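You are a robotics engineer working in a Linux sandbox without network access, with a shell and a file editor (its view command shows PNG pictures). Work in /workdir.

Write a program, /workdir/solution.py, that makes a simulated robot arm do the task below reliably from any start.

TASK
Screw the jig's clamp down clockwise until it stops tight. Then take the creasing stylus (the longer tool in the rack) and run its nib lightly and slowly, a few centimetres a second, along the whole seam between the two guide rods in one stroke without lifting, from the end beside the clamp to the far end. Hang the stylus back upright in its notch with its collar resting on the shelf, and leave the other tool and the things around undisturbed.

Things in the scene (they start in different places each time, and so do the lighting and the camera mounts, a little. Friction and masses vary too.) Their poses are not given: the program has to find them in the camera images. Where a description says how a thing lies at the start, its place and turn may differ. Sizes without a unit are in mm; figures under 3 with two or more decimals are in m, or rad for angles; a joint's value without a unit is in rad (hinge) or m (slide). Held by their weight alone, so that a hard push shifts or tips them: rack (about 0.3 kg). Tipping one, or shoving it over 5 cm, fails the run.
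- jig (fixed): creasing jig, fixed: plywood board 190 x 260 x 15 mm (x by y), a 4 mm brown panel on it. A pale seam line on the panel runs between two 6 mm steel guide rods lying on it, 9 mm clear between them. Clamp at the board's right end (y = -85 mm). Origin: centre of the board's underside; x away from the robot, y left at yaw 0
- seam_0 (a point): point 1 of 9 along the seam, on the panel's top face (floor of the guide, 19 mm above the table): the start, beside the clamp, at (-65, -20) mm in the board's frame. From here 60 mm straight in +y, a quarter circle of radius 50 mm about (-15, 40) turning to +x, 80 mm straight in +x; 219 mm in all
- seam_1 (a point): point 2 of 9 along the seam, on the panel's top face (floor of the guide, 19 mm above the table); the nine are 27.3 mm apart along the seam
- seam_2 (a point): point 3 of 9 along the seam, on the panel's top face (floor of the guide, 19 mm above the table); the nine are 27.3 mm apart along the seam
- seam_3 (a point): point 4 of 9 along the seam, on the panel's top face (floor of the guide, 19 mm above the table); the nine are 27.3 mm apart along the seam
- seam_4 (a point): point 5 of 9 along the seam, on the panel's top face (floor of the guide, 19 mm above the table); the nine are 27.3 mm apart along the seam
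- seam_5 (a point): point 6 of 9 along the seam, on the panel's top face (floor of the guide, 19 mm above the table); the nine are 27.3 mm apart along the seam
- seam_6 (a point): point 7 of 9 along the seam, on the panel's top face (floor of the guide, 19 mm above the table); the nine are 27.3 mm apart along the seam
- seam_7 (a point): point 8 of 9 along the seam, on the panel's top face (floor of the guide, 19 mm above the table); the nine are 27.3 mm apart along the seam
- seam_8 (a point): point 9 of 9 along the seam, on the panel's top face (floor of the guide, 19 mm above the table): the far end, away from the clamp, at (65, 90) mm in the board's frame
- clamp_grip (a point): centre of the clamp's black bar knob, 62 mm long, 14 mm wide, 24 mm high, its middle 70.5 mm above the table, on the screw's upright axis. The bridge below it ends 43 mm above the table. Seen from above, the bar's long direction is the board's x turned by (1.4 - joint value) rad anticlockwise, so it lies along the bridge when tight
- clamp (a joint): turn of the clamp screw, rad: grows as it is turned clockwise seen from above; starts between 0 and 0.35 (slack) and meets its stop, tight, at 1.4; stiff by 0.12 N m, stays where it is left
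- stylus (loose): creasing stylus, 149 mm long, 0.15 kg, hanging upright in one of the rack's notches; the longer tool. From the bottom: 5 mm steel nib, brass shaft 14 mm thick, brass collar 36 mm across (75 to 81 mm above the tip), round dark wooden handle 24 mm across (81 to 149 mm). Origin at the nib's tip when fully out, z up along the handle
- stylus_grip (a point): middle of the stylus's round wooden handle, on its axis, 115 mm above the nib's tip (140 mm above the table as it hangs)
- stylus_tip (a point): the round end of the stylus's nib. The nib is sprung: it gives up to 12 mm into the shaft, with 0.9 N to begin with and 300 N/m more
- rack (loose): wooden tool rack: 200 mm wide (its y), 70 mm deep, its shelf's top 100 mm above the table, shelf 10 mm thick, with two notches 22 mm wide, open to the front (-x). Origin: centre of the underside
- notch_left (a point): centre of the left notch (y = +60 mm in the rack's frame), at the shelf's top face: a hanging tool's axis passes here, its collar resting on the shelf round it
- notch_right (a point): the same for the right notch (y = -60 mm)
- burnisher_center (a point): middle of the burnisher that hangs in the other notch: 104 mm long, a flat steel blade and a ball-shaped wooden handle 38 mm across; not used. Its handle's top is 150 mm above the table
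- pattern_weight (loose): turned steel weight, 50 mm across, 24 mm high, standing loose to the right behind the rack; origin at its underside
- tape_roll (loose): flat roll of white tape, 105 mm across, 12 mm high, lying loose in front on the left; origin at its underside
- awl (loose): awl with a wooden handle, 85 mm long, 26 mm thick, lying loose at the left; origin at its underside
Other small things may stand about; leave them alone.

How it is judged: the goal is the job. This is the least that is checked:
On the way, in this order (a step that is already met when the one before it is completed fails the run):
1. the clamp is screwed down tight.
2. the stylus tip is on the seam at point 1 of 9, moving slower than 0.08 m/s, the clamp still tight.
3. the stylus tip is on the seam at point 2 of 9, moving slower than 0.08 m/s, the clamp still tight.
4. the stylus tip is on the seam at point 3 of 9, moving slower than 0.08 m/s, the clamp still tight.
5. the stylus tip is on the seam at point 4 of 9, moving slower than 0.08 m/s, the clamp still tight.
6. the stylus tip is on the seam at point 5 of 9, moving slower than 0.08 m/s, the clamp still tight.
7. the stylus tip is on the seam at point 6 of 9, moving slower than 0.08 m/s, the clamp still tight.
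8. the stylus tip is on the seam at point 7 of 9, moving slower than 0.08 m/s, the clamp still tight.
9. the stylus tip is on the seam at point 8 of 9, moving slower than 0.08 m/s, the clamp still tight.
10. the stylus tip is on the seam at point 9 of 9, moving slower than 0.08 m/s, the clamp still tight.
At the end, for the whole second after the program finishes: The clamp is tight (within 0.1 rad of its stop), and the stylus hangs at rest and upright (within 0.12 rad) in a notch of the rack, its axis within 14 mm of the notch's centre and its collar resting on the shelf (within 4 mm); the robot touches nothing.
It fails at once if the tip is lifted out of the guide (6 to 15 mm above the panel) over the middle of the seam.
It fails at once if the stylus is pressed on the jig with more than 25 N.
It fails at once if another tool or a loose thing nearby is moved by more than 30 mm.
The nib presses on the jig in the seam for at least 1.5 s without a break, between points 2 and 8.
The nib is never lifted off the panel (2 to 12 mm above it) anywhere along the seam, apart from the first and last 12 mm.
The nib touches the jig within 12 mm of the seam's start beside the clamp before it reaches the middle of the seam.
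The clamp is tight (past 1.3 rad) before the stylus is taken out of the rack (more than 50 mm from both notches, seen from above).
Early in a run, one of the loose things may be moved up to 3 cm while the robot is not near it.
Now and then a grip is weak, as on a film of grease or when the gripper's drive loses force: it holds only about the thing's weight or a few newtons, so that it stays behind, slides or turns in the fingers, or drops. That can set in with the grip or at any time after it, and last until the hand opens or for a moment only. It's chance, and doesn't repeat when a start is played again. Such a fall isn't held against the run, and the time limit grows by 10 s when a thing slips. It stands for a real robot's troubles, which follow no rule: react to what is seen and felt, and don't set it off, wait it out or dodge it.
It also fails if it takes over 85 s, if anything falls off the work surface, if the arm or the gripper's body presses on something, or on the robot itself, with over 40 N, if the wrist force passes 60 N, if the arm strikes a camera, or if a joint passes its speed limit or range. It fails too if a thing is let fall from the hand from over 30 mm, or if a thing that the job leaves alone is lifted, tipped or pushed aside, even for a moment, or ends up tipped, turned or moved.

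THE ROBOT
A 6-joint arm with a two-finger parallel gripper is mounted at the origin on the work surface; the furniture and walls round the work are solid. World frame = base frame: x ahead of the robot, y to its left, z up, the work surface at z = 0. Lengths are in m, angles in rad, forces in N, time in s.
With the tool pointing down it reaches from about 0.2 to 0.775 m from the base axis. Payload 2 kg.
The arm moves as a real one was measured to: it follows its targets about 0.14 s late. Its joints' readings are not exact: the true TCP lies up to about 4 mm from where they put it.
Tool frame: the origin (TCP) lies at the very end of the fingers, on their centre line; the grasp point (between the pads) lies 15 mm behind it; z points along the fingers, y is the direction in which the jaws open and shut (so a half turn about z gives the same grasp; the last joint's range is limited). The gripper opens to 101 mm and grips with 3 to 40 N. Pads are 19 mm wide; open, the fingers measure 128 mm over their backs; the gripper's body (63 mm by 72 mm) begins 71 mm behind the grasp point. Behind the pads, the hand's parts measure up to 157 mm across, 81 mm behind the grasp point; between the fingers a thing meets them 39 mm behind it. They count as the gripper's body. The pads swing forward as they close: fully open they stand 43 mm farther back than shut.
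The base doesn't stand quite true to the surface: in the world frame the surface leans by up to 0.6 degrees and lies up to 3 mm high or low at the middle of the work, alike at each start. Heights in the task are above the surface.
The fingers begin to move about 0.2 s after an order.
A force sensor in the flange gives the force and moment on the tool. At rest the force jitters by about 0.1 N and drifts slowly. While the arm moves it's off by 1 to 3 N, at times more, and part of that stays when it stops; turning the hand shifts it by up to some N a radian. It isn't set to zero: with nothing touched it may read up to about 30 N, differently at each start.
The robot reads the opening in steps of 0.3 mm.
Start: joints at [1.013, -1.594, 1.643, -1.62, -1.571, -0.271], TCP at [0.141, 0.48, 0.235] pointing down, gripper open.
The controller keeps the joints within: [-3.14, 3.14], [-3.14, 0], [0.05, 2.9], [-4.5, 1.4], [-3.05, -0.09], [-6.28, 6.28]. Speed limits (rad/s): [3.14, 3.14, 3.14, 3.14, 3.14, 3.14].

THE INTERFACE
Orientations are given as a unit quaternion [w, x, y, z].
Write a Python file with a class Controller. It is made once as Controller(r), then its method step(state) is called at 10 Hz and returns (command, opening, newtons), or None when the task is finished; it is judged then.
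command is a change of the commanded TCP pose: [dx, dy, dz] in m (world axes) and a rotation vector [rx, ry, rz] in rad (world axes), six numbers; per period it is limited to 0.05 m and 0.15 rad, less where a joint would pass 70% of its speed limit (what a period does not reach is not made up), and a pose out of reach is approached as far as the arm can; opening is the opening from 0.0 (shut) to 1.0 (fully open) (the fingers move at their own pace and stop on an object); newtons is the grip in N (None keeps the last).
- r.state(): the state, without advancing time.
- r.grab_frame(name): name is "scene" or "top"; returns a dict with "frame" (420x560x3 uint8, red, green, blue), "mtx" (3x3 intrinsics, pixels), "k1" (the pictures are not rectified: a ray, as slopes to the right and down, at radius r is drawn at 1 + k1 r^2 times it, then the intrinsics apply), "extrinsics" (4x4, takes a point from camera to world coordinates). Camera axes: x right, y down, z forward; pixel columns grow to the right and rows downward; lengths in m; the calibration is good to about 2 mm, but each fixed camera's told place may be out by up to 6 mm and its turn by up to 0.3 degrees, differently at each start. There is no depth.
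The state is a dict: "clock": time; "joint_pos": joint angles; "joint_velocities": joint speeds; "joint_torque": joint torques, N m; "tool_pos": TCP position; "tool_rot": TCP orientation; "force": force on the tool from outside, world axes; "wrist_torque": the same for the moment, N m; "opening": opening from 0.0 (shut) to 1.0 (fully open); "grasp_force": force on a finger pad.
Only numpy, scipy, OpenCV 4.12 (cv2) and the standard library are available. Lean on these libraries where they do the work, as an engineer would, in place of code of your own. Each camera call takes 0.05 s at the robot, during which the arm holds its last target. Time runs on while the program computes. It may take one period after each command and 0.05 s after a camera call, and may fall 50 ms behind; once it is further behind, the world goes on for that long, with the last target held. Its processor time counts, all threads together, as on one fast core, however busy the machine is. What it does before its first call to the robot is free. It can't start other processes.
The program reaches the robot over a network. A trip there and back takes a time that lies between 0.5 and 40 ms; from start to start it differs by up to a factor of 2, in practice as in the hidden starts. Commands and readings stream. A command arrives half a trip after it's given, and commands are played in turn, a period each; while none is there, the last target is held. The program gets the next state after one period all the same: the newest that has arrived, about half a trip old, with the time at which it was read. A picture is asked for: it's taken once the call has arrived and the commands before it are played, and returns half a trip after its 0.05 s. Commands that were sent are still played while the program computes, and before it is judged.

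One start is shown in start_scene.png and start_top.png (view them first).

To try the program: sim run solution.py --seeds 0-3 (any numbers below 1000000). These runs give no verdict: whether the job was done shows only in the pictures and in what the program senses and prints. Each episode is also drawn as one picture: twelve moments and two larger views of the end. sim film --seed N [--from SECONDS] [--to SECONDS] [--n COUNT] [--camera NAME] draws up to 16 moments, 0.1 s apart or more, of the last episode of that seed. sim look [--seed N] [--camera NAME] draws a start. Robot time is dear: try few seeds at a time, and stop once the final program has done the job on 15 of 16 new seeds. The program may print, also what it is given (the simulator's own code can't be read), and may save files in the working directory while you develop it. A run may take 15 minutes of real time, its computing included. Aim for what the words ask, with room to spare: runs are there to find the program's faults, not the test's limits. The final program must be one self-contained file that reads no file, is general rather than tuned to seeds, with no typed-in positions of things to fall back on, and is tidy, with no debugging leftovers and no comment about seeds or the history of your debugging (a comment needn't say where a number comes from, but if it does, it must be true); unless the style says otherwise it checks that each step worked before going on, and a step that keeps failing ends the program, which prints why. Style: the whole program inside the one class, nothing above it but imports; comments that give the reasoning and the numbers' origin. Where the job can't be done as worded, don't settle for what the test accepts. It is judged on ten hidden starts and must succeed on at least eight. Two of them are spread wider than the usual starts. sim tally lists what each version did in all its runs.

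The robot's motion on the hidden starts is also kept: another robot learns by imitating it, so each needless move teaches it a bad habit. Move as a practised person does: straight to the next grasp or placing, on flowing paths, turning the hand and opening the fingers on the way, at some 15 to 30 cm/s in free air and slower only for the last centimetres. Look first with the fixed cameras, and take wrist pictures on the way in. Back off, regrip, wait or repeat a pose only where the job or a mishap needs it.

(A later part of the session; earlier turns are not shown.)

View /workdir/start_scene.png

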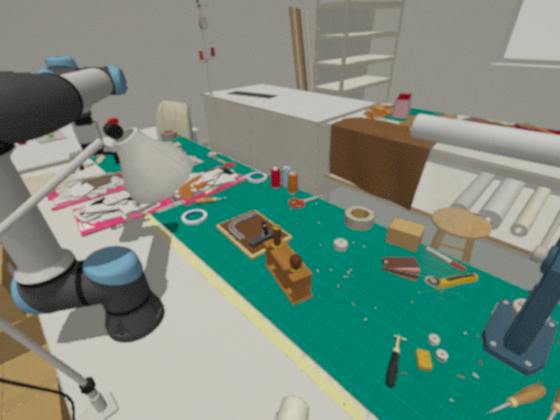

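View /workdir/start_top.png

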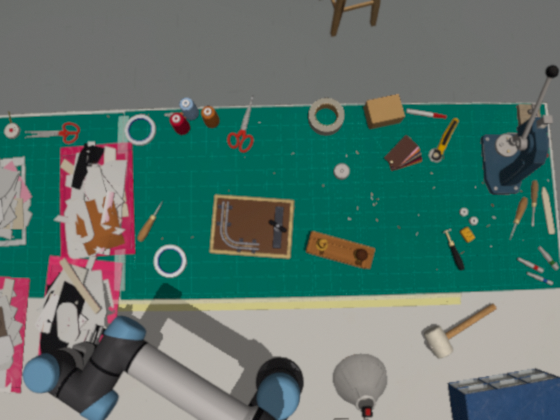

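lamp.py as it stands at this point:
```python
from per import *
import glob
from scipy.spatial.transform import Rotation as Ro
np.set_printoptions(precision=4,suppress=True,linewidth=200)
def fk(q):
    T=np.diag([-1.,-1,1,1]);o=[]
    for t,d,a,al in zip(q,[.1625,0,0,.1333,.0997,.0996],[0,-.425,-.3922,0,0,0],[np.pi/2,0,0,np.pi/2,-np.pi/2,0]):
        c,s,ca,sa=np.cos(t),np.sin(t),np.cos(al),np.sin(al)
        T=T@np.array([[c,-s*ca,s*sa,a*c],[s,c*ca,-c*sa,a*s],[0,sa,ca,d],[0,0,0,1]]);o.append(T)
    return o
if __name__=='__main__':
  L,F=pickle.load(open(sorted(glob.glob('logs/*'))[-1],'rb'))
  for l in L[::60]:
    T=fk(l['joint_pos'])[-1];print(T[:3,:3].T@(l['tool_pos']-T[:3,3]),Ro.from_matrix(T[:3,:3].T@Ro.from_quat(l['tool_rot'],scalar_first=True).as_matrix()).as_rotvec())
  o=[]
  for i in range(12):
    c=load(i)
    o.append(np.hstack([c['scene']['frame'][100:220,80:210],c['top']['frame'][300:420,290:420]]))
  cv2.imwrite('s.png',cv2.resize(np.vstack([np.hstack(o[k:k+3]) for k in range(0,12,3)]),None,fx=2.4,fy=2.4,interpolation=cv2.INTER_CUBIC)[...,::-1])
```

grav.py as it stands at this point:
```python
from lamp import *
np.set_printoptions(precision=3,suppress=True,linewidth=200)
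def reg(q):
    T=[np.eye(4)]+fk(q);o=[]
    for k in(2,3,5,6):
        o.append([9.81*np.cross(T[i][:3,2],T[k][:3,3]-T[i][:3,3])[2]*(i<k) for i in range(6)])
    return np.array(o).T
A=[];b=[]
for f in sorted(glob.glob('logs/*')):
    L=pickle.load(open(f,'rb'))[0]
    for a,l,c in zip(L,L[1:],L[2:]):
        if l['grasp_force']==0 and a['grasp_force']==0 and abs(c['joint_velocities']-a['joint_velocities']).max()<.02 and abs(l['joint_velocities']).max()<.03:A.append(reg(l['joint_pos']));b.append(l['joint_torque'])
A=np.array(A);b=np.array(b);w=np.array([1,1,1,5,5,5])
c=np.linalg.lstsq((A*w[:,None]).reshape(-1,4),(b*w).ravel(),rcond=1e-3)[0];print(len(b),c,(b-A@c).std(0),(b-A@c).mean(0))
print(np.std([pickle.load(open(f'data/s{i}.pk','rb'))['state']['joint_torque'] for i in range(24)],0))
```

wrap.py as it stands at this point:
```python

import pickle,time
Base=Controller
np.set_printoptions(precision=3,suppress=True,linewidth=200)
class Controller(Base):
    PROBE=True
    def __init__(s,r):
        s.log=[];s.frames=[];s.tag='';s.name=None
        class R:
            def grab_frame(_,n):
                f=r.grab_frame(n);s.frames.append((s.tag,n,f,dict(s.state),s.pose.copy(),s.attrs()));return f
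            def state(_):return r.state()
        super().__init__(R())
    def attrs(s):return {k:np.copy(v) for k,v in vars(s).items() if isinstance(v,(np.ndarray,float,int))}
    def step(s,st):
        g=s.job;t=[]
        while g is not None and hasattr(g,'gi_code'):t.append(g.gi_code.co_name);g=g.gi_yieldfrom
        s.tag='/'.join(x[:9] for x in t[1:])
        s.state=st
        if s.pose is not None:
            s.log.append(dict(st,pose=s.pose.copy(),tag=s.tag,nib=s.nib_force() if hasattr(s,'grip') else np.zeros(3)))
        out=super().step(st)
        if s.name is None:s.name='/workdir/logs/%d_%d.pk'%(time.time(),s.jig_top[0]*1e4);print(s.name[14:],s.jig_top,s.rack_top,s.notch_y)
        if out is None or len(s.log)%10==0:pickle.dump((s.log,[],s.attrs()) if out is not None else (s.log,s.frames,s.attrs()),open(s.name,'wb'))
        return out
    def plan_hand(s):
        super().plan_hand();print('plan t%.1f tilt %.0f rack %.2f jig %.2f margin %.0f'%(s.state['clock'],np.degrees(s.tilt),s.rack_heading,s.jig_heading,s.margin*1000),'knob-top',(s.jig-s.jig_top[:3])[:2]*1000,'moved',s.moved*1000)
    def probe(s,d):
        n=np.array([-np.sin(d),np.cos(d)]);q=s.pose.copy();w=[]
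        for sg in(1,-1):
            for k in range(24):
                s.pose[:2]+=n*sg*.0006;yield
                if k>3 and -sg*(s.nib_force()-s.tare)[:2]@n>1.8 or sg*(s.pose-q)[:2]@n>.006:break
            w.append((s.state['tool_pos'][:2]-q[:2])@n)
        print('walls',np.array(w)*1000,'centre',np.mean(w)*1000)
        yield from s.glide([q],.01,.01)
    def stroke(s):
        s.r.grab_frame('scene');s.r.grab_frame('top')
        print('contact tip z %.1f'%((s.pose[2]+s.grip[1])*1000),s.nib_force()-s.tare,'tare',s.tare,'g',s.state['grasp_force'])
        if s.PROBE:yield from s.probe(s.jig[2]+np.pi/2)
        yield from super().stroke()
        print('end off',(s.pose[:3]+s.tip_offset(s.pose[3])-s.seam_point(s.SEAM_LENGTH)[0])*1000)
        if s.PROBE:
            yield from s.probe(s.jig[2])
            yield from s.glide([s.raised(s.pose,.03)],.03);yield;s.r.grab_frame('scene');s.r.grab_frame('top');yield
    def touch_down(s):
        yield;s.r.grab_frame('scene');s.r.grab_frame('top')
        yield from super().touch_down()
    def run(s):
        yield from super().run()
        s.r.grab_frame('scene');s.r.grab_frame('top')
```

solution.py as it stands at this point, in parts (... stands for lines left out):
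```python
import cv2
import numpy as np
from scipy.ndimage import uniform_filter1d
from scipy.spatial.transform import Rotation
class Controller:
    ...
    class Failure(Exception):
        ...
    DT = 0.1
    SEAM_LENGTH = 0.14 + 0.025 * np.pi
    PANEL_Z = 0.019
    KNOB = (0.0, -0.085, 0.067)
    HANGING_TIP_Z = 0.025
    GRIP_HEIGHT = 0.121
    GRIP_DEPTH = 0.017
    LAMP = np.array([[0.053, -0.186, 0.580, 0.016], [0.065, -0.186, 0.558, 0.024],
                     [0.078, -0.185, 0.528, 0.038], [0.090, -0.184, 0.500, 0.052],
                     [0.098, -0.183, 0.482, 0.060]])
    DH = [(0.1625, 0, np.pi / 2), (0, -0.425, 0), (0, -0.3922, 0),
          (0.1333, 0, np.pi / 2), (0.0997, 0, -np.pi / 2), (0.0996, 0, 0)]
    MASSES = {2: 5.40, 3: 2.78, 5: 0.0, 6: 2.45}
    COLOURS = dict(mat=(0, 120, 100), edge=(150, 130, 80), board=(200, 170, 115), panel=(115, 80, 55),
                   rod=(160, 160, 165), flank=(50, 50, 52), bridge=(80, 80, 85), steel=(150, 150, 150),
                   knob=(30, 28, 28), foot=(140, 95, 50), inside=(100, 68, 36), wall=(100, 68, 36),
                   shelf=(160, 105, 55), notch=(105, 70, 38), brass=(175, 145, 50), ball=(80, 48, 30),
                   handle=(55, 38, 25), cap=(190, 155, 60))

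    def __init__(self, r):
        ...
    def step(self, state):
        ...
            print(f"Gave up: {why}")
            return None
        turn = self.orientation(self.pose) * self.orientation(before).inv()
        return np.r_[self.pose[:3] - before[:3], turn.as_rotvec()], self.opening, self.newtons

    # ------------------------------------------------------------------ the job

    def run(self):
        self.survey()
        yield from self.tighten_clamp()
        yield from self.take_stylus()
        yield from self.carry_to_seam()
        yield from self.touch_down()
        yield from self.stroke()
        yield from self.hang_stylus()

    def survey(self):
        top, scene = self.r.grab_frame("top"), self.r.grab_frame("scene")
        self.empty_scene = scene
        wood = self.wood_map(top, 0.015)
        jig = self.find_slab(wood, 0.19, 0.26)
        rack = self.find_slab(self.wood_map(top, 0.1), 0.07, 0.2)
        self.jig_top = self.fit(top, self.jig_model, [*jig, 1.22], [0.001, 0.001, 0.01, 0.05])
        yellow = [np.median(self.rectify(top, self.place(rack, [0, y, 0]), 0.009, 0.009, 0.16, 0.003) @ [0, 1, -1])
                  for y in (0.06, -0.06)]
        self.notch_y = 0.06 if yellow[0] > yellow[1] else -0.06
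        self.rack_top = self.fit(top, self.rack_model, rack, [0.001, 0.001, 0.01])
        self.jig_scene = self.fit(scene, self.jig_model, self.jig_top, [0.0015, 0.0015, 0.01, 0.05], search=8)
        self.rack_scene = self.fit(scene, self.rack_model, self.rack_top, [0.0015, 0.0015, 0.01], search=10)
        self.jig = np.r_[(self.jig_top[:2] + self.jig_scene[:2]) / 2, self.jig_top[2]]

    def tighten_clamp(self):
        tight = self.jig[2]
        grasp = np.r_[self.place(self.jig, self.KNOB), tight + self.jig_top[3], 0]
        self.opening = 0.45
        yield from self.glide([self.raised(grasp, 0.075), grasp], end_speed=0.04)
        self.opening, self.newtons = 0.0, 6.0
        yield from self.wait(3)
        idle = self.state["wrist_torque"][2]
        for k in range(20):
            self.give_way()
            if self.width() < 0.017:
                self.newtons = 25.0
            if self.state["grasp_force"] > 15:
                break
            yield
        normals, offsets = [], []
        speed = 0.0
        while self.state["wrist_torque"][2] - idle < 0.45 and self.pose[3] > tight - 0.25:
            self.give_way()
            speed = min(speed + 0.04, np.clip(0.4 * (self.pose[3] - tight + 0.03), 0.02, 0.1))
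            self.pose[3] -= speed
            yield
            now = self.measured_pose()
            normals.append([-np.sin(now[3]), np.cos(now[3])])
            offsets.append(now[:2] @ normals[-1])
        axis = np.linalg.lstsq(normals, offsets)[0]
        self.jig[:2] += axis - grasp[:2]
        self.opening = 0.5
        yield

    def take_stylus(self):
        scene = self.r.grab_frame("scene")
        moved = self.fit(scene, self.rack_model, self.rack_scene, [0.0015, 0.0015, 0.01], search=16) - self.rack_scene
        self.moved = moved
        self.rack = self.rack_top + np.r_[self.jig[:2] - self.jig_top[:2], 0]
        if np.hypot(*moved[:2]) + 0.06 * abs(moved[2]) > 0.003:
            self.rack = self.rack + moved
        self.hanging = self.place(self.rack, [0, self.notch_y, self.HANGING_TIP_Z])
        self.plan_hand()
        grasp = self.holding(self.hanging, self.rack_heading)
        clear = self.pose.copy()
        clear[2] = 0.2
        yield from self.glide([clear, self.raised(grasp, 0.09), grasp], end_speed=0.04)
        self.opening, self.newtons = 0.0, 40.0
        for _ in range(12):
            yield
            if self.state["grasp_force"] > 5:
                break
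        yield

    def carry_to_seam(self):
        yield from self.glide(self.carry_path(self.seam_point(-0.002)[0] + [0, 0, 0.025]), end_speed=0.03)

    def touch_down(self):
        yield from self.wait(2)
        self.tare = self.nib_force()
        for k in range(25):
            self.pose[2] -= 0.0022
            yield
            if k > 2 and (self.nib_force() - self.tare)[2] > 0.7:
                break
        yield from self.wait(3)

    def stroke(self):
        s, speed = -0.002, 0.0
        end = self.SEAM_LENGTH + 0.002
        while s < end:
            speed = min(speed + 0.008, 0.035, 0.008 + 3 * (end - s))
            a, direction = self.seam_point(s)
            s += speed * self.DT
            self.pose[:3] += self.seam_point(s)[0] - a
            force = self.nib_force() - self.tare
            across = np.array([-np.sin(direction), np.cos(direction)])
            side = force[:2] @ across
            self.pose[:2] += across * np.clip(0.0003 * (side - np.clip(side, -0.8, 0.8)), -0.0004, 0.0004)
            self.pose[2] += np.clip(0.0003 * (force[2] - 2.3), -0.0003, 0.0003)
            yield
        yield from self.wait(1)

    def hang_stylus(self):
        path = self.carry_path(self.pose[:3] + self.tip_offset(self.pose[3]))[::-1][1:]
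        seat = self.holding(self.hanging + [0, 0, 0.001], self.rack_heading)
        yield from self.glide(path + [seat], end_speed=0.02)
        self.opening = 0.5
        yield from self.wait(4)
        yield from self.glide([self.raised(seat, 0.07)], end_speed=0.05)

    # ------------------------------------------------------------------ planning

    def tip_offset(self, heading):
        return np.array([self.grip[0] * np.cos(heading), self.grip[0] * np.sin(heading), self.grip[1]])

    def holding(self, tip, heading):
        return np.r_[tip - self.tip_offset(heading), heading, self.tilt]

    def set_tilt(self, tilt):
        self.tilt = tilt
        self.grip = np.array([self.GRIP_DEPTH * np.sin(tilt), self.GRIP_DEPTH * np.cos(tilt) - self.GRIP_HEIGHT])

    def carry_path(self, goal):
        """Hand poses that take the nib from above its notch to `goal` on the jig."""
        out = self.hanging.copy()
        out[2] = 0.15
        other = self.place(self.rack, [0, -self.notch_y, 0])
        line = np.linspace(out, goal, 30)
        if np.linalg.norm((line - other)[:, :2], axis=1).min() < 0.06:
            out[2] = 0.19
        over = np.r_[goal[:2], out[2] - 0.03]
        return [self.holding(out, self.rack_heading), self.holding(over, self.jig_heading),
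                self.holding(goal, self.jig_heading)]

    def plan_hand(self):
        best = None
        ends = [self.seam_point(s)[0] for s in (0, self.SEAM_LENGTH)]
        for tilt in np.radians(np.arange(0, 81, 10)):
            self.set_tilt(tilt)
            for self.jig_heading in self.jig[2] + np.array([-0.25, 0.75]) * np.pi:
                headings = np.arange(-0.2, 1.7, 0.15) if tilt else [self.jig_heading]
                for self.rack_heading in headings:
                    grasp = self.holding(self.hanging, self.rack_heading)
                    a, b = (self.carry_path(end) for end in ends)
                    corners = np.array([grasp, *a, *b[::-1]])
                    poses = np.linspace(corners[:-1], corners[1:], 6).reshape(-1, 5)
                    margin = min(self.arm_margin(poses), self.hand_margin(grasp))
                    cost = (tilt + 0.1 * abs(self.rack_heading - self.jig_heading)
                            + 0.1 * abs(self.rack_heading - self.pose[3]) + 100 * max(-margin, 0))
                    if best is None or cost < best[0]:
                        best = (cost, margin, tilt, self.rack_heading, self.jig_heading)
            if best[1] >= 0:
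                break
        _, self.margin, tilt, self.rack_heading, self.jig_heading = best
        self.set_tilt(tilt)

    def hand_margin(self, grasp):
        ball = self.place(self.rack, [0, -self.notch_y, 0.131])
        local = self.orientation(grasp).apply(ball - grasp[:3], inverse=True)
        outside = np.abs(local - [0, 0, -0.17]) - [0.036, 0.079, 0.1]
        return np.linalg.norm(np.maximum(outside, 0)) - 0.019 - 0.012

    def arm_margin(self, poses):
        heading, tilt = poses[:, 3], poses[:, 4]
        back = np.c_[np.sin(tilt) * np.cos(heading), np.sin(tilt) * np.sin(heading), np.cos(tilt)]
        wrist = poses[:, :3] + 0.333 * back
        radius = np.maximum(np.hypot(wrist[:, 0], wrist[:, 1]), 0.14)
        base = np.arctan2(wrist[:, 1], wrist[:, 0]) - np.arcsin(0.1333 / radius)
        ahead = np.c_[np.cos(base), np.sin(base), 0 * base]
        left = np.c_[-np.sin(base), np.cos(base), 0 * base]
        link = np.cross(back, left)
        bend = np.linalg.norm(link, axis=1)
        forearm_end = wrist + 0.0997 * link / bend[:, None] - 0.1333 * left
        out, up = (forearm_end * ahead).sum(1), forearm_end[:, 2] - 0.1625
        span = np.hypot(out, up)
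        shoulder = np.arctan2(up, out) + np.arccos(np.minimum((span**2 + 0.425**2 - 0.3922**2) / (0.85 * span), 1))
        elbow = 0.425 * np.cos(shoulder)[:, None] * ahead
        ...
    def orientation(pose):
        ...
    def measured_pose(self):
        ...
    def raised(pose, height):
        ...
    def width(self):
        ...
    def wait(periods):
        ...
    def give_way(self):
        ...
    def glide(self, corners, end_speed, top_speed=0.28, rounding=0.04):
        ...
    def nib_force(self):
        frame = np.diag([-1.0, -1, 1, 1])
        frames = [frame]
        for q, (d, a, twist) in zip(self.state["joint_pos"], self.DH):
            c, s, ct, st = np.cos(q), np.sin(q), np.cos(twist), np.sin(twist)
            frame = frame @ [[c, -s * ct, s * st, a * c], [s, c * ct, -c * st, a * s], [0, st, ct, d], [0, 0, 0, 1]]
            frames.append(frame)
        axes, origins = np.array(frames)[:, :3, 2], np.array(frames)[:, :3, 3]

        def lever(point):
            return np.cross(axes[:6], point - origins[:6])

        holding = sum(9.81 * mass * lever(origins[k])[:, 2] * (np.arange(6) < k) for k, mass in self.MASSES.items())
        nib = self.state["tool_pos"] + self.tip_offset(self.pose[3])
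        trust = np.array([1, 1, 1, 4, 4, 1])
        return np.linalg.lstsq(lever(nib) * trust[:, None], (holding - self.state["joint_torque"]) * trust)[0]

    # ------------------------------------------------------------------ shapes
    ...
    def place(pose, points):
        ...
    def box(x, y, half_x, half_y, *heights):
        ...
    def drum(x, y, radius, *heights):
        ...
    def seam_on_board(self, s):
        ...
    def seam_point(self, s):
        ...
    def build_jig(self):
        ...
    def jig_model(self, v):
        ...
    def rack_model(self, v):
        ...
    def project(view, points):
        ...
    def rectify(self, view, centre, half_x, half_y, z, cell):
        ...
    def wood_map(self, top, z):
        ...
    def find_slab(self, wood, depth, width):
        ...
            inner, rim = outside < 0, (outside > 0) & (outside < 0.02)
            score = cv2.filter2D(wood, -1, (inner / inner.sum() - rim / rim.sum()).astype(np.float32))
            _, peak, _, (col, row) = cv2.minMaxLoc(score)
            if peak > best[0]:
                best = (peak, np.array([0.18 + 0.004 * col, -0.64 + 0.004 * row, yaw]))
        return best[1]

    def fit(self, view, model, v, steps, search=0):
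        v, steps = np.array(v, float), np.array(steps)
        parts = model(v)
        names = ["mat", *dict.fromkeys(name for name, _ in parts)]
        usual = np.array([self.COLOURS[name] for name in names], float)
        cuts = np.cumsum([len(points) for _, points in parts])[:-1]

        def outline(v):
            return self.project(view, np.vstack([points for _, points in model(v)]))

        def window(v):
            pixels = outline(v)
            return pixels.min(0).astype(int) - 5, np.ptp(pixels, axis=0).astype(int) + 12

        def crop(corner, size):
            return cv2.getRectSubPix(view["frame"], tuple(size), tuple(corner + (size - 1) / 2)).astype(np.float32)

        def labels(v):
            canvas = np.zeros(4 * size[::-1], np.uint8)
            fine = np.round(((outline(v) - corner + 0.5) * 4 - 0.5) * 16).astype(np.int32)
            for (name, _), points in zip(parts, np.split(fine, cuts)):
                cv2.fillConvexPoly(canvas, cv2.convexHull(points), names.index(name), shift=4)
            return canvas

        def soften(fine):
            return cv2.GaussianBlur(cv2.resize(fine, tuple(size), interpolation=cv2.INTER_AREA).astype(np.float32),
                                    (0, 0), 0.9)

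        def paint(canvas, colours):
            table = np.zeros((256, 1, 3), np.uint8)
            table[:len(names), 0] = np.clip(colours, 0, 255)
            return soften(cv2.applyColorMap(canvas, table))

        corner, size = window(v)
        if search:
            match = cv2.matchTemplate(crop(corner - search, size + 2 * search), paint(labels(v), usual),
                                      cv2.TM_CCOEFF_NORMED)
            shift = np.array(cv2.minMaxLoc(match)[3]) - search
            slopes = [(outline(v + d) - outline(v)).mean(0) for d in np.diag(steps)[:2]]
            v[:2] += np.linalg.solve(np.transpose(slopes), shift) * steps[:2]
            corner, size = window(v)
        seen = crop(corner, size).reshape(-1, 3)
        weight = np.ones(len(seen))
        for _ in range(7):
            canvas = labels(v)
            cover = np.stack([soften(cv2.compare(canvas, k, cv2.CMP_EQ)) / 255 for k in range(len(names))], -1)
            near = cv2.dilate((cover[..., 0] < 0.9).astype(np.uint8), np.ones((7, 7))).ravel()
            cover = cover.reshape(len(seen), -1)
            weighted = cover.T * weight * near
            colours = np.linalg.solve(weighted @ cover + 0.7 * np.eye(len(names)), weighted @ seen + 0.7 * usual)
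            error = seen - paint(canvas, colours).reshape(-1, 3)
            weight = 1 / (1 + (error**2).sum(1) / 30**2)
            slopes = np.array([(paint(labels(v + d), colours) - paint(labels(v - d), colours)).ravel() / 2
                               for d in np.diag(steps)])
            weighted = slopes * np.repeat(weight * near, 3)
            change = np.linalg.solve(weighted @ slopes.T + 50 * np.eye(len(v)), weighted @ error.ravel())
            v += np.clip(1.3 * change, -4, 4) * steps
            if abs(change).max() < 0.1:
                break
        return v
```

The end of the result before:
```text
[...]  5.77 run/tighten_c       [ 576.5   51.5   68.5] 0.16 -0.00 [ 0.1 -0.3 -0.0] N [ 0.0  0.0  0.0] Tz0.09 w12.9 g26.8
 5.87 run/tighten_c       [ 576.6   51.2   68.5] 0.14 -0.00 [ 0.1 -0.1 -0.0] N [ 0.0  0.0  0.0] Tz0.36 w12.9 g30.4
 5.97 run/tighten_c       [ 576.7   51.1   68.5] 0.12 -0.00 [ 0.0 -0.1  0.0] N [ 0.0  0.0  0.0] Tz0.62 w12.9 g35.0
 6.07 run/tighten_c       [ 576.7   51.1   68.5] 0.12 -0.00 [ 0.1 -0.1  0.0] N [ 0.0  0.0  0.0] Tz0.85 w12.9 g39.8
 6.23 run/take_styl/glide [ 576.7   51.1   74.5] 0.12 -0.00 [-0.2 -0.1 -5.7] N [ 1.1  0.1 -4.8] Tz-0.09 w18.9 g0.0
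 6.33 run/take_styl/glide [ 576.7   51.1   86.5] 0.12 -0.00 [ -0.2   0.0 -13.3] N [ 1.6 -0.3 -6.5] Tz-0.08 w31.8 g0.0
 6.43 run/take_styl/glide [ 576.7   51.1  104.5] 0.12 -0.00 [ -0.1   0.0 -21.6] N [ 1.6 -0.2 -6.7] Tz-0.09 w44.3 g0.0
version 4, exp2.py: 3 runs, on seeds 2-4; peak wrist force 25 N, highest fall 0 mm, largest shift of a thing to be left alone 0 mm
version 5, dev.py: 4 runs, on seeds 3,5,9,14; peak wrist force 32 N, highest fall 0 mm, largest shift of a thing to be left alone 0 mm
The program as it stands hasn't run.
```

```bash
cd /workdir; cat > ih.py <<'E'
from solution import *
import pickle,glob,time,sys
np.set_printoptions(precision=1,suppress=True,linewidth=200)
def yel(im):
    im=im.astype(np.float32);return (im[...,1]-im[...,2])/(im.sum(-1)+30)
o=[]
for f in sorted(glob.glob('logs/*')):
    L,F,A=pickle.load(open(f,'rb'));c=Controller(None);row=[]
    bg=[x for x in F if x[1]=='scene'][0][2]
    for tag,n,v,st,pose,at in F[3:]:
        if n!='scene' or 'grip' not in at or tag.startswith('stroke') and len(row)==1 and 0:continue
        for k,x in at.items():setattr(c,k,x)
        tip=st['tool_pos']+c.tip_offset(pose[3])+np.r_[c.jig_scene[:2]-c.jig[:2],0]
        if len(row)==3:continue
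        u=c.project(v,tip+[0,0,.045]);g=lambda im:cv2.resize(cv2.getRectSubPix(im,(36,48),tuple(u)),None,fx=6,fy=6,interpolation=cv2.INTER_CUBIC)
        a=g(v['frame'])[...,::-1].copy();y=g(yel(v['frame'])-yel(bg['frame']));y=np.clip(y*700+80,0,255).astype(np.uint8)
        for h,r in((0,0),(.02,.007),(.078,.018)):
            for p in c.drum(tip[0],tip[1],r,tip[2]+h)[::2]:
                q=(c.project(v,p)-u+[18,24])*6;cv2.circle(a,tuple(q.astype(int)),1,(0,0,255),-1)
        row.append(np.hstack([a,np.dstack([y]*3)]))
    if len(row)==3:o.append(np.hstack(row))
cv2.imwrite('s.png',np.vstack(o))
E
python3 ih.py
```

View /workdir/s.png

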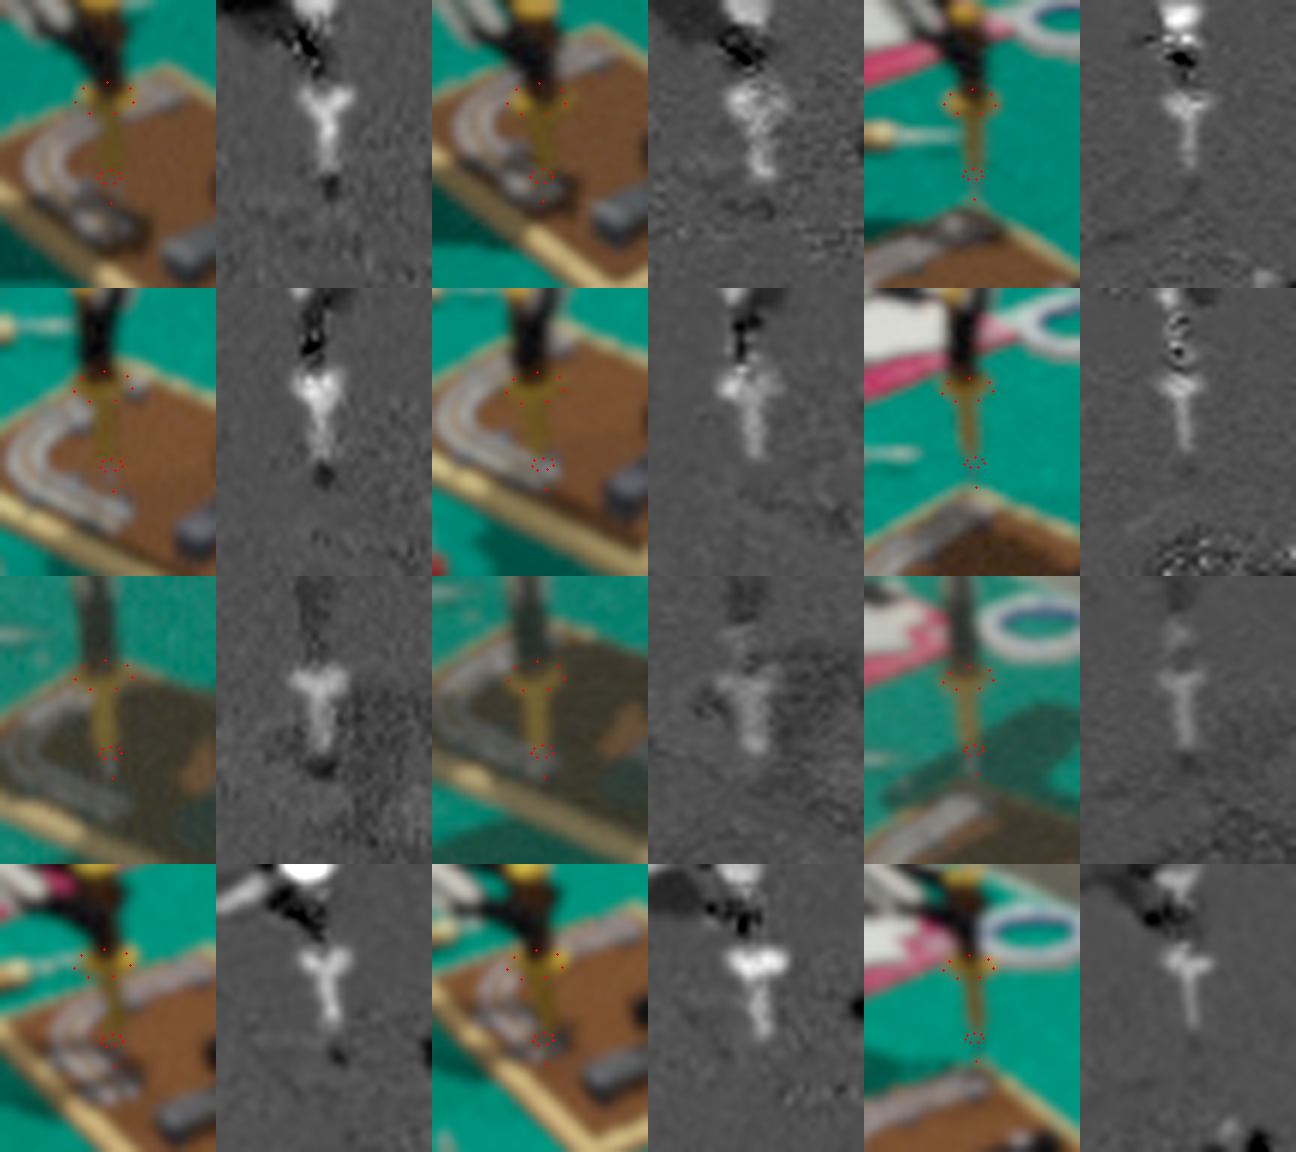

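```bash
cd /workdir; python3 - <<'E'
s=open('solution.py').read()
s=s.replace('''    def fit(self, view''','''    def spot_held_stylus(self):
        scene = self.r.grab_frame("scene")
        heading = self.pose[3]
        along = np.array([np.cos(heading), np.sin(heading), 0])
        hinge = np.array([-along[1], along[0], 0])
        tip = self.pose[:3] + self.tip_offset(heading) + np.r_[self.jig_scene[:2] - self.jig[:2], 0]
        middle = tip + [0, 0, 0.055]
        centre = self.project(scene, middle)

        def yellowness(view):
            patch = cv2.getRectSubPix(view["frame"], (61, 61), tuple(centre), patchType=cv2.CV_32F)
            return (patch[..., 1] - patch[..., 2]) / (patch.sum(-1) + 30)

        behind = yellowness(self.empty_scene)
        brass = np.clip((yellowness(scene) - behind) / np.maximum(0.27 - behind, 0.1), 0, 0.8)
        brass = cv2.resize(brass, None, fx=4, fy=4, interpolation=cv2.INTER_CUBIC)
        parts = [(1, self.drum(0, 0, 0.007, 0.023, 0.075)), (1, self.drum(0, 0, 0.018, 0.075, 0.081)),
                 (0, self.drum(0, 0, 0.012, 0.081, 0.149))]
        results = []
        for swing in np.arange(-0.5, 0.51, 0.025):
            turn = Rotation.from_rotvec(swing * hinge)
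            shape = np.zeros((121, 81), np.uint8)
            for value, points in parts:
                pixels = (self.project(scene, middle + turn.apply(points - [0, 0, 0.055])) - centre) * 4 + [40, 60]
                cv2.fillConvexPoly(shape, cv2.convexHull(np.round(16 * pixels).astype(np.int32)), value, shift=4)
            match = cv2.matchTemplate(brass, cv2.GaussianBlur(shape.astype(np.float32), (0, 0), 4), cv2.TM_CCOEFF_NORMED)
            _, score, _, corner = cv2.minMaxLoc(match)
            results.append((score, swing, *corner))
        self.res=np.array(results)
        score, swing, *corner = max(results)
        shift = (np.array(corner) + [40, 60] - 121.5) / 4
        slopes = (self.project(scene, middle + 0.01 * np.array([along, [0, 0, 1]])) - centre) / 0.01
        sideways, up = np.linalg.solve(slopes.T, shift)
        return score, swing, sideways, up

    def fit(self, view''')
open('solution.py','w').write(s)
E
cat > ih2.py <<'E'
from solution import *
import pickle,glob,time,sys
np.set_printoptions(precision=3,suppress=True,linewidth=200)
for f in sorted(glob.glob('logs/*')):
    L,F,A=pickle.load(open(f,'rb'));c=Controller(None);print(f)
    c.empty_scene=[x for x in F if x[1]=='scene'][0][2]
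    for tag,n,v,st,pose,at in F[3:]:
        if n!='scene' or 'grip' not in at or tag.startswith('hang') or tag.startswith('run/hang'):continue
        for k,x in at.items():setattr(c,k,x)
        class R:
            def grab_frame(s,n):return v
        c.r=R();c.pose=pose;t=time.process_time();r=np.array(c.spot_held_stylus())
        print('  ',tag[:16],r*[1,1,1000,1000],'tip %.1f'%(1000*(r[2]-.055*r[1])),c.res[16:25,0],'%.3f'%(time.process_time()-t))
E
OMP_NUM_THREADS=1 python3 ih2.py
```

```text
logs/1799214557_4867.pk
   run/touch_dow [ 0.937  0.    -2.736  8.346] tip -2.7 [0.918 0.929 0.93  0.936 0.937 0.933 0.926 0.918 0.906] 0.029
   run/touch_dow/to [ 0.912 -0.05  -2.482  2.942] tip 0.3 [0.898 0.904 0.912 0.909 0.909 0.906 0.899 0.889 0.879] 0.027
   run/stroke [ 0.785  0.    -0.663  4.16 ] tip -0.7 [0.771 0.778 0.783 0.785 0.785 0.783 0.776 0.771 0.764] 0.026
logs/1799214558_5194.pk
   run/touch_dow [ 0.917  0.    -1.437 10.551] tip -1.4 [0.898 0.904 0.91  0.916 0.917 0.915 0.916 0.911 0.899] 0.026
   run/touch_dow/to [ 0.896  0.    -1.55   9.758] tip -1.6 [0.881 0.887 0.892 0.891 0.896 0.891 0.891 0.884 0.869] 0.024
   run/stroke [ 0.834  0.    -1.729 11.393] tip -1.7 [0.825 0.824 0.833 0.834 0.834 0.833 0.83  0.825 0.82 ] 0.025
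logs/1799214558_5441.pk
   run/touch_dow [ 0.937  0.025 -2.004  5.205] tip -3.4 [0.902 0.914 0.924 0.933 0.937 0.937 0.934 0.936 0.926] 0.024
   run/touch_dow/to [ 0.937 -0.025 -2.336  0.845] tip -1.0 [0.919 0.928 0.934 0.937 0.937 0.93  0.926 0.916 0.901] 0.025
   run/stroke [ 0.927  0.    -2.365  4.42 ] tip -2.4 [0.905 0.914 0.922 0.925 0.927 0.923 0.921 0.908 0.9  ] 0.025
logs/1799214559_5395.pk
   run/touch_dow [ 0.899  0.    -4.636 11.086] tip -4.6 [0.881 0.888 0.893 0.895 0.899 0.897 0.894 0.885 0.875] 0.025
   run/touch_dow/to [ 0.889 -0.025 -3.442  8.993] tip -2.1 [0.882 0.884 0.885 0.889 0.882 0.878 0.871 0.866 0.855] 0.024
   run/stroke [ 0.825 -0.075 -3.481  9.369] tip 0.6 [0.818 0.825 0.815 0.82  0.816 0.812 0.805 0.796 0.789] 0.025
```

```bash
cd /workdir; cat > grav.py <<'E'
from lamp import *
from scipy.optimize import least_squares
np.set_printoptions(precision=4,suppress=True,linewidth=200)
S=[]
for f in sorted(glob.glob('logs/*')+glob.glob('old/*')):
    L=pickle.load(open(f,'rb'))[0]
    for a,l,c in zip(L,L[1:]+L[:1],L[2:]+L[:2]):
        still=abs(c['joint_velocities']-a['joint_velocities']).max()<.012 and abs(l['joint_velocities']).max()<.06
        if still and l['grasp_force']==0 and a['grasp_force']==0:S.append((l,0))
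        elif still and ('touch' in l['tag'] and l['pose'][2]>.14 or 'hover' in l['tag']):S.append((l,1))
    S.append((L[0],0)) if abs(L[0]['joint_velocities']).max()<.01 else 0
Ts=[[np.eye(4)]+fk(l['joint_pos']) for l,h in S]
def res(v):
    g=np.array([v[0],v[1],9.81]);o=[]
    for (l,h),T in zip(S,Ts):
        ax=np.array([t[:3,2] for t in T[:6]]);org=np.array([t[:3,3] for t in T])
        t=sum(m*np.cross(ax,org[k]-org[:6])@g*(np.arange(6)<k) for k,m in zip((2,3,5,6),v[2:6]))
        t=t+h*v[6]*np.cross(ax,l['tool_pos']-.017*T[6][:3,2]-org[:6])@g
        o.append((t-l['joint_torque'])*[1,1,1,4,4,1])
    return np.ravel(o)
for fix in(0,1):
    r=least_squares(lambda v:np.r_[res(v),v[:2]*1e3*fix],[0,0,5.4,2.8,0,2.4,.15],loss='soft_l1',f_scale=.1);e=r.fun[:-2].reshape(-1,6);print(len(S),r.x,e.std(0),e.mean(0))
print(np.c_[[l['joint_pos'][0] for l,h in S],[h for l,h in S],e][::4])
E
python3 grav.py
```

```text
61 [0.0594 0.0388 5.486  2.7868 0.6283 1.8174 0.1367] [0.011  0.0438 0.0389 0.037  0.0303 0.0082] [ 0.0091 -0.0015  0.002  -0.0009 -0.0091  0.0005]
61 [0.     0.     5.3765 2.7771 0.6474 1.8081 0.1323] [0.0839 0.1171 0.0413 0.0403 0.0336 0.0082] [-0.1313 -0.07    0.0377  0.0003 -0.0448  0.0005]
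[[-0.1225  0.     -0.1092 -0.0658  0.0773  0.0012 -0.0086 -0.0061]
 [-0.1542  1.     -0.1004 -0.1716  0.0167 -0.0301 -0.0486  0.0079]
 [-0.3075  0.     -0.1102 -0.088   0.0699 -0.0277 -0.09   -0.0006]
 [-0.3075  0.     -0.1152 -0.0873  0.0476 -0.0044 -0.0331  0.0011]
 [-0.3183  0.     -0.1205 -0.0873  0.0359 -0.0068 -0.1051  0.0048]
 [ 1.0127  0.      0.1089 -0.3788  0.0187  0.0557  0.0071 -0.0037]
 [-0.1435  0.     -0.1419 -0.0567  0.0475 -0.0149 -0.0443 -0.0042]
 [-0.1541  0.     -0.1513 -0.0235  0.0435  0.0008 -0.0382  0.0011]
 [-0.5737  0.     -0.2654  0.0791  0.0215 -0.0304 -0.0475 -0.0057]
 [-0.5737  0.     -0.2453  0.0669  0.012   0.001  -0.0632 -0.0024]
 [-0.0699  1.     -0.1663  0.0482  0.0807  0.0232 -0.017   0.004 ]
 [ 1.0127  0.      0.1105 -0.3519  0.0211  0.042   0.0363  0.0049]
 [-0.7005  0.     -0.1968  0.0378 -0.0028 -0.0289 -0.0845  0.0079]
 [-0.1466  1.     -0.0477 -0.2331  0.0423 -0.0428 -0.0275 -0.0131]
 [ 0.0128  1.     -0.1205 -0.1232  0.0017  0.0521 -0.0336  0.0156]
 [ 1.0127  0.      0.1089 -0.3589  0.019   0.0565  0.0037  0.0065]]
```

```bash
cd /workdir; mv logs/* old; python3 - <<'E'
s=open('solution.py').read()
a=s.index("    def run(self):");b=s.index("    def survey(self):")
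s=s[:a]+'''    def run(self):
        self.survey()
        yield from self.tighten_clamp()
        self.locate_rack()
        self.plan_hand()
        creased = False
        for _ in range(5):
            try:
                yield from self.take_from_rack()
                if not creased:
                    yield from self.carry_to_seam()
                    if self.firm_grip():
                        yield from self.touch_down()
                        yield from self.stroke()
                        creased = True
                yield from self.hang_stylus(leave=creased)
                if creased:
                    return
            except self.Slip as what:
                print(f"{self.state['clock']:.1f} s: {what}")
                self.opening = 0.5
                yield from self.wait(8)
                if not self.stylus_hangs():
                    raise self.Failure("dropped")
        raise self.Failure("the stylus kept slipping")

'''+s[b:]
a=s.index("    def tighten_clamp(self):");b=s.index("    # ------------------------------------------------------------------ planning")
s=s[:a]+'''    def tighten_clamp(self):
        tight = self.jig[2]
        grasp = np.r_[self.place(self.jig, self.KNOB), tight + self.jig_top[3], 0]
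        self.opening = 0.45
        yield from self.glide([self.raised(grasp, 0.075), grasp], end_speed=0.04)
        trace = []
        for _ in range(4):
            yield from self.grip_knob()
            stopped = yield from self.turn_knob(tight, trace)
            self.opening = 0.5
            if stopped:
                break
            print(f"{self.state['clock']:.1f} s: the knob slipped in the fingers")
            lag = np.arctan(max(self.width() - 0.014, 0) / 0.019)
            yield from self.wait(3)
            yield from self.glide([np.r_[self.pose[:2], grasp[2], self.pose[3] + lag, 0]], end_speed=0.04)
        else:
            raise self.Failure("the clamp would not turn to its stop")
        trace = np.array(trace)
        normals = np.c_[-np.sin(trace[:, 3]), np.cos(trace[:, 3])]
        misses = ((trace[:, :2] - grasp[:2]) * normals).sum(1)
        self.jig[:2] += np.linalg.solve(normals.T @ normals + 0.02 * np.eye(2), normals.T @ misses)
        yield

    def grip_knob(self):
        self.opening, self.newtons = 0.0, 6.0
        yield from self.wait(3)
        for k in range(20):
            self.give_way()
            if self.width() < 0.017 or k > 12:
                self.newtons = 25.0
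            if self.state["grasp_force"] > 15 and self.width() < 0.016:
                return
            yield

    def turn_knob(self, tight, trace):
        speed = 0.0
        while self.pose[3] > tight - 0.25:
            strain = np.linalg.norm(self.state["tool_pos"] - self.pose[:3])
            self.give_way()
            speed = min(speed + 0.04, np.clip(0.4 * (self.pose[3] - tight + 0.04), 0.02, 0.1),
                        max(0.13 - 100 * strain, 0.04))
            self.pose[3] -= speed
            yield
            if self.width() > 0.017:
                return False
            if self.width() < 0.008:
                raise self.Failure("the fingers missed the clamp's knob")
            trace.append(self.measured_pose())
            if self.state["joint_torque"][5] > 0.5 and trace[-1][3] < tight + 0.05:
                return True
        return False

    def locate_rack(self):
        self.rack_view = self.r.grab_frame("scene")
        now = self.fit(self.rack_view, self.rack_model, self.rack_scene, [0.0015, 0.0015, 0.01], search=16)
        moved = self.moved = now - self.rack_scene
        if np.hypot(*moved[:2]) + 0.06 * abs(moved[2]) > 0.003:
            self.rack_top, self.rack_scene = self.rack_top + moved, now
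        self.rack = self.rack_top + np.r_[self.jig[:2] - self.jig_top[:2], 0]
        self.hanging = self.place(self.rack, [0, self.notch_y, self.HANGING_TIP_Z])

    def take_from_rack(self):
        self.set_tilt(self.planned_tilt)
        grasp = self.holding(self.hanging, self.rack_heading)
        path = [grasp]
        if np.linalg.norm((self.pose - grasp)[:2]) > 0.015:
            path = [np.r_[self.pose[:2], max(self.pose[2], 0.2), self.pose[3:]], self.raised(grasp, 0.09), grasp]
        yield from self.glide(path, end_speed=0.04)
        yield from self.grip_stylus()

    def grip_stylus(self):
        self.opening, self.newtons = 0.0, 40.0
        for _ in range(10):
            yield
            if self.firm_grip():
                break
        yield
        if not self.firm_grip():
            raise self.Slip("no firm grip on the stylus")

    def firm_grip(self):
        return self.state["grasp_force"] > 12 and 0.018 < self.width() < 0.028

    def check_held(self):
        if self.width() < 0.018:
            raise self.Slip("the stylus has left the fingers")

    def carry(self, path, end_speed):
        for _ in self.glide(path, end_speed, top_speed=0.26, rounding=0.045):
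            yield
            self.check_held()

    def carry_to_seam(self):
        yield from self.carry(self.carry_path(self.seam_point(-0.002)[0] + [0, 0, 0.028]), end_speed=0.03)
        yield
        self.seen = self.spot_held_stylus()
        yield
        self.check_held()

    def touch_down(self):
        self.tare = self.nib_force()
        for k in range(25):
            self.pose[2] -= 0.0022
            yield
            self.check_held()
            if k > 2 and (self.nib_force() - self.tare)[2] > 0.6:
                break
        else:
            raise self.Failure("the nib did not meet the panel")
        yield from self.wait(2)

    def stroke(self):
        s, speed = -0.002, 0.0
        end = self.SEAM_LENGTH + 0.002
        while s < end:
            speed = min(speed + 0.008, 0.035, 0.008 + 3 * (end - s))
            a, direction = self.seam_point(s)
            s += speed * self.DT
            self.pose[:3] += self.seam_point(s)[0] - a
            force = self.nib_force() - self.tare
            across = np.array([-np.sin(direction), np.cos(direction)])
            side = force[:2] @ across
            self.pose[:2] += across * np.clip(0.0003 * (side - np.clip(side, -0.8, 0.8)), -0.0004, 0.0004)
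            self.pose[2] += np.clip(0.0003 * (force[2] - 2.3), -0.0003, 0.0003)
            yield
            self.check_held()
        yield

    def hang_stylus(self, leave):
        path = self.carry_path(self.pose[:3] + self.tip_offset(self.pose[3]))[::-1][1:]
        seat = self.holding(self.hanging, self.rack_heading)
        yield from self.carry(path + [self.raised(seat, 0.02)], end_speed=0.03)
        while self.nib_force()[2] < 1.0:
            if self.pose[2] < seat[2] - 0.015:
                raise self.Failure("the collar did not meet the shelf")
            self.pose[2] -= np.clip(0.4 * (self.pose[2] - seat[2]), 0.001, 0.003)
            yield
            self.check_held()
        self.pose[2] = self.state["tool_pos"][2]
        self.seated = self.pose[2] - seat[2]
        self.opening = 0.5
        yield from self.wait(4)
        if leave:
            yield from self.glide([self.raised(seat, 0.07)], end_speed=0.05)
            if not self.stylus_hangs():
                raise self.Slip("the stylus is not in its notch")

'''+s[b:]
s=s.replace('''    DT = 0.1
''','''    class Slip(Exception):
        """The stylus is not, or no longer, where the hand should have it."""

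    DT = 0.1
''')
s=s.replace("MASSES = {2: 5.40, 3: 2.78, 5: 0.0, 6: 2.45}","MASSES = {2: 5.486, 3: 2.787, 5: 0.628, 6: 1.817}\n    UP = np.array([0.059, 0.039, 9.81])")
s=s.replace("9.81 * mass * lever(origins[k])[:, 2] *","mass * lever(origins[k]) @ self.UP *")
s=s.replace("_, self.margin, tilt, self.rack_heading, self.jig_heading = best\n        self.set_tilt(tilt)","_, self.margin, self.planned_tilt, self.rack_heading, self.jig_heading = best\n        self.set_tilt(self.planned_tilt)")
s=s.replace("        self.res=np.array(results)\n","")
s=s.replace('''    def spot_held_stylus(self):''','''    def stylus_hangs(self):
        cap = self.place(self.rack_scene, [0, self.notch_y, 0.173])

        def yellowness(view):
            patch = cv2.getRectSubPix(view["frame"], (9, 9), tuple(self.project(view, cap)), patchType=cv2.CV_32F)
            return cv2.blur((patch[..., 1] - patch[..., 2]) / (patch.sum(-1) + 30), (3, 3)).max()

        self.caps = np.array([yellowness(self.r.grab_frame("scene")), yellowness(self.rack_view)])
        return self.caps[0] > 0.6 * self.caps[1]

    def spot_held_stylus(self):''')
open('solution.py','w').write(s)
w=open('wrap.py').read()
w=w[:w.index("    def stroke(s):")].replace("PROBE=True","PROBE=False")+'''    def stroke(s):
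        print('seen',np.array(s.seen)*[1,1,1e3,1e3],'contact tip z %.1f'%((s.pose[2]+s.grip[1])*1000),s.nib_force()-s.tare,'tare',s.tare,'g %.1f'%s.state['grasp_force'])
        k=len(s.log)
        yield from super().stroke()
        F=np.array([l['nib'] for l in s.log[k+3:-5]])-s.tare
        print('end off',(s.pose[:3]+s.tip_offset(s.pose[3])-s.seam_point(s.SEAM_LENGTH)[0])*1000,'Fz %.1f..%.1f side %.1f'%(F[:,2].min(),F[:,2].max(),np.hypot(*F.T[:2]).max()))
    def run(s):
        try:yield from super().run()
        finally:
            s.r.grab_frame('scene');s.r.grab_frame('top')
            print('seated',getattr(s,'seated',0)*1000,'caps',getattr(s,'caps',0))
            g=None;o=[]
            for l in s.log:
                if g is None or abs(l['grasp_force']-g)>3:g=l['grasp_force'];o.append('%.1f:%.0f/%.0f'%(l['clock'],g,l['opening']*101))
            print(' '.join(o))
'''
open('wrap.py','w').write(w)
E
python3 - <<'E'
import pickle,glob
L=pickle.load(open(sorted(glob.glob('/workdir/old/*_5441.pk'))[0],'rb'))[0]
print([round(l['joint_torque'][5],2) for l in L if 4<l['clock']<6.3])
E
cat solution.py wrap.py > dev.py; sim run dev.py --seeds 100-107 | grep -v drawn
```

```text
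[np.float64(0.27), np.float64(0.81), np.float64(0.98), np.float64(0.79), np.float64(0.44), np.float64(0.36), np.float64(0.34), np.float64(0.35), np.float64(0.35), np.float64(0.33), np.float64(0.34), np.float64(0.23), np.float64(-0.24), np.float64(-0.23), np.float64(-0.11), np.float64(0.1), np.float64(0.17), np.float64(0.17), np.float64(0.43), np.float64(0.7), np.float64(0.65), np.float64(-0.12)]
seed 100: ran (29.88 s, 0.23 s of it while the program computed)
  peaks (forces smoothed over 0.04 s; joint_speed as a share of its limit): {'wrist_N': 23.56, 'joint_speed': 0.37}
  printed:
    1799214804_5540.pk [ 0.554 -0.028  0.095  1.332] [ 0.459 -0.309 -0.086] -0.06
    plan t6.3 tilt 50 rack 0.25 jig 2.45 margin 0 knob-top [4.096 6.986] moved [-0.005  0.349  3.236]
    seen [ 0.89  -0.05  -2.284 11.403] contact tip z 14.0 [ 0.336 -0.312  1.478] tare [ 0.454 -0.256 -1.761] g 35.7
    end off [ 0.759  0.767 -4.968] Fz 1.9..2.9 side 1.5
    seated 0.0037132373274517683 caps [0.225 0.232]
    0.5:0/101 4.2:4/16 4.2:23/13 6.2:29/13 6.3:33/13 6.5:0/18 9.5:36/22 27.6:0/32
seed 101: ran (27.63 s, 0.31 s of it while the program computed)
  peaks (forces smoothed over 0.04 s; joint_speed as a share of its limit): {'wrist_N': 12.08, 'joint_speed': 0.35}
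  printed:
    1799214804_4979.pk [0.498 0.097 0.172 1.353] [ 0.388 -0.393  0.1  ] 0.06
    plan t5.8 tilt 50 rack 1.00 jig 2.53 margin 2 knob-top [-0.263 -0.636] moved [-0.377 -0.006  0.922]
    seen [  0.847  -0.025 -13.97   10.283] contact tip z 38.2 [ 0.548 -0.237 -0.625] tare [ 0.544 -0.223 -1.804] g 35.7
    end off [0.52  0.925 0.473] Fz -0.1..1.9 side 1.4
    seated 0.3238006275414207 caps [0.224 0.228]
    0.5:0/101 3.8:6/14 3.9:27/13 6.0:0/26 9.4:36/21 25.4:0/32
seed 102: ran (26.45 s, 0.21 s of it while the program computed)
  peaks (forces smoothed over 0.04 s; joint_speed as a share of its limit): {'wrist_N': 16.73, 'joint_speed': 0.33}
  printed:
    1799214803_5869.pk [ 0.587  0.046 -0.119  1.311] [ 0.472 -0.239 -0.068] 0.06
    plan t6.4 tilt 10 rack -0.05 jig -0.90 margin 1 knob-top [-6.492 -6.614] moved [-0.298  0.183 11.842]
    seen [ 0.945  0.025 -0.012  8.352] contact tip z 14.0 [-0.219 -0.112  1.62 ] tare [ 0.061  0.024 -1.795] g 35.4
    end off [ 2.081 -0.249 -5.922] Fz 2.2..2.4 side 0.8
    seated 0.22420933659769715 caps [0.2   0.194]
    0.4:0/101 4.0:7/14 4.1:26/13 6.2:29/13 6.3:34/13 6.4:39/13 6.6:0/19 8.9:35/23 24.2:0/33
seed 103: ran (27.83 s, 0.26 s of it while the program computed)
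  peaks (forces smoothed over 0.04 s; joint_speed as a share of its limit): {'wrist_N': 15.86, 'joint_speed': 0.34}
  printed:
    1799214804_4988.pk [0.499 0.156 0.217 1.337] [ 0.472 -0.34  -0.017] 0.06
    plan t6.2 tilt 30 rack 1.00 jig -0.57 margin 4 knob-top [ -0.027 -13.94 ] moved [-0.037 -0.121 -2.735]
    seen [ 0.901 -0.025 -2.425 11.723] contact tip z 38.2 [-0.031  0.016 -0.183] tare [-0.018  0.06  -1.817] g 35.9
    end off [ 2.047  0.45  -0.9  ] Fz 0.5..0.7 side 0.2
    seated 0.21303829142468866 caps [0.225 0.225]
    0.5:0/101 3.7:6/17 4.0:27/13 6.1:34/13 6.2:39/13 6.3:0/18 9.6:36/23 25.5:0/32
seed 104: ran (31.09 s, 0.24 s of it while the program computed)
  peaks (forces smoothed over 0.04 s; joint_speed as a share of its limit): {'wrist_N': 17.18, 'joint_speed': 0.33}
  printed:
    1799214833_5667.pk [ 0.567  0.112 -0.222  1.292] [ 0.454 -0.344 -0.141] -0.06
    plan t6.5 tilt 50 rack 0.25 jig 2.13 margin 0 knob-top [ 9.224 -2.566] moved [-0.085 -0.122 -7.253]
    seen [ 0.908  0.    -4.026  7.95 ] contact tip z 11.8 [-0.621 -0.042  2.034] tare [ 0.12  -0.114 -1.934] g 35.5
    end off [ 1.01   0.128 -6.744] Fz 2.1..2.8 side 1.6
    seated 0.24465102920584458 caps [0.223 0.218]
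    0.5:0/101 3.7:6/24 4.5:30/13 6.4:33/13 6.5:37/13 6.6:0/18 10.1:36/22 28.8:0/31
seed 105: ran (28.28 s, 0.23 s of it while the program computed)
  peaks (forces smoothed over 0.04 s; joint_speed as a share of its limit): {'wrist_N': 22.0, 'joint_speed': 0.33}
  printed:
    1799214834_6094.pk [ 0.609  0.1   -0.     1.212] [ 0.523 -0.324 -0.086] 0.06
    plan t6.5 tilt 20 rack 1.15 jig 2.36 margin 1 knob-top [ -4.523 -11.528] moved [-0.177 -0.043 -4.875]
    seen [ 0.951  0.    -0.019  9.621] contact tip z 14.0 [-0.226 -0.096  1.77 ] tare [ 0.206 -0.067 -1.948] g 35.8
    end off [ 2.096 -0.    -5.462] Fz 2.2..2.5 side 0.8
    seated 0.24277358592292297 caps [0.215 0.208]
    0.5:0/101 4.0:8/14 4.1:27/13 6.4:33/13 6.5:38/13 6.6:0/19 9.7:36/23 26.0:0/33
seed 106: ran (30.9 s, 0.26 s of it while the program computed)
  peaks (forces smoothed over 0.04 s; joint_speed as a share of its limit): {'wrist_N': 12.09, 'joint_speed': 0.39}
  printed:
    1799214836_5851.pk [ 0.585  0.078 -0.023  1.253] [ 0.462 -0.386 -0.251] -0.06
    plan t5.9 tilt 50 rack 0.25 jig 2.33 margin -9 knob-top [3.668 2.094] moved [-0.267  0.209  0.516]
    seen [ 0.918 -0.025 -2.85   9.655] contact tip z 11.8 [ 0.068 -0.17   2.014] tare [ 0.288 -0.159 -2.185] g 35.8
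    end off [ 1.515  0.165 -6.385] Fz 2.0..2.9 side 1.4
    seated 0.20219505602933618 caps [0.213 0.221]
    0.4:0/101 3.9:6/14 4.0:27/13 5.9:34/13 6.1:0/24 9.6:36/22 28.6:0/32
seed 107: ran (27.81 s, 0.28 s of it while the program computed)
  peaks (forces smoothed over 0.04 s; joint_speed as a share of its limit): {'wrist_N': 23.26, 'joint_speed': 0.32}
  printed:
    1799214845_5117.pk [ 0.512  0.062 -0.267  1.28 ] [ 0.416 -0.338 -0.139] 0.06
    plan t6.0 tilt 30 rack 0.70 jig 2.09 margin 5 knob-top [0.476 3.734] moved [-0.086 -0.009  0.049]
    seen [ 0.887  0.05  -1.233  9.443] contact tip z 14.0 [-0.178 -0.069  1.652] tare [ 0.229 -0.135 -2.053] g 35.6
    end off [ 2.022 -0.552 -5.307] Fz 2.1..2.6 side 0.9
    seated 0.2616494022804061 caps [0.23  0.231]
    0.5:0/101 3.8:4/15 3.9:23/13 5.8:26/13 5.9:31/13 6.0:36/13 6.2:0/18 9.2:36/23 17.1:10/24 17.7:43/22 25.5:0/33
8 run
```

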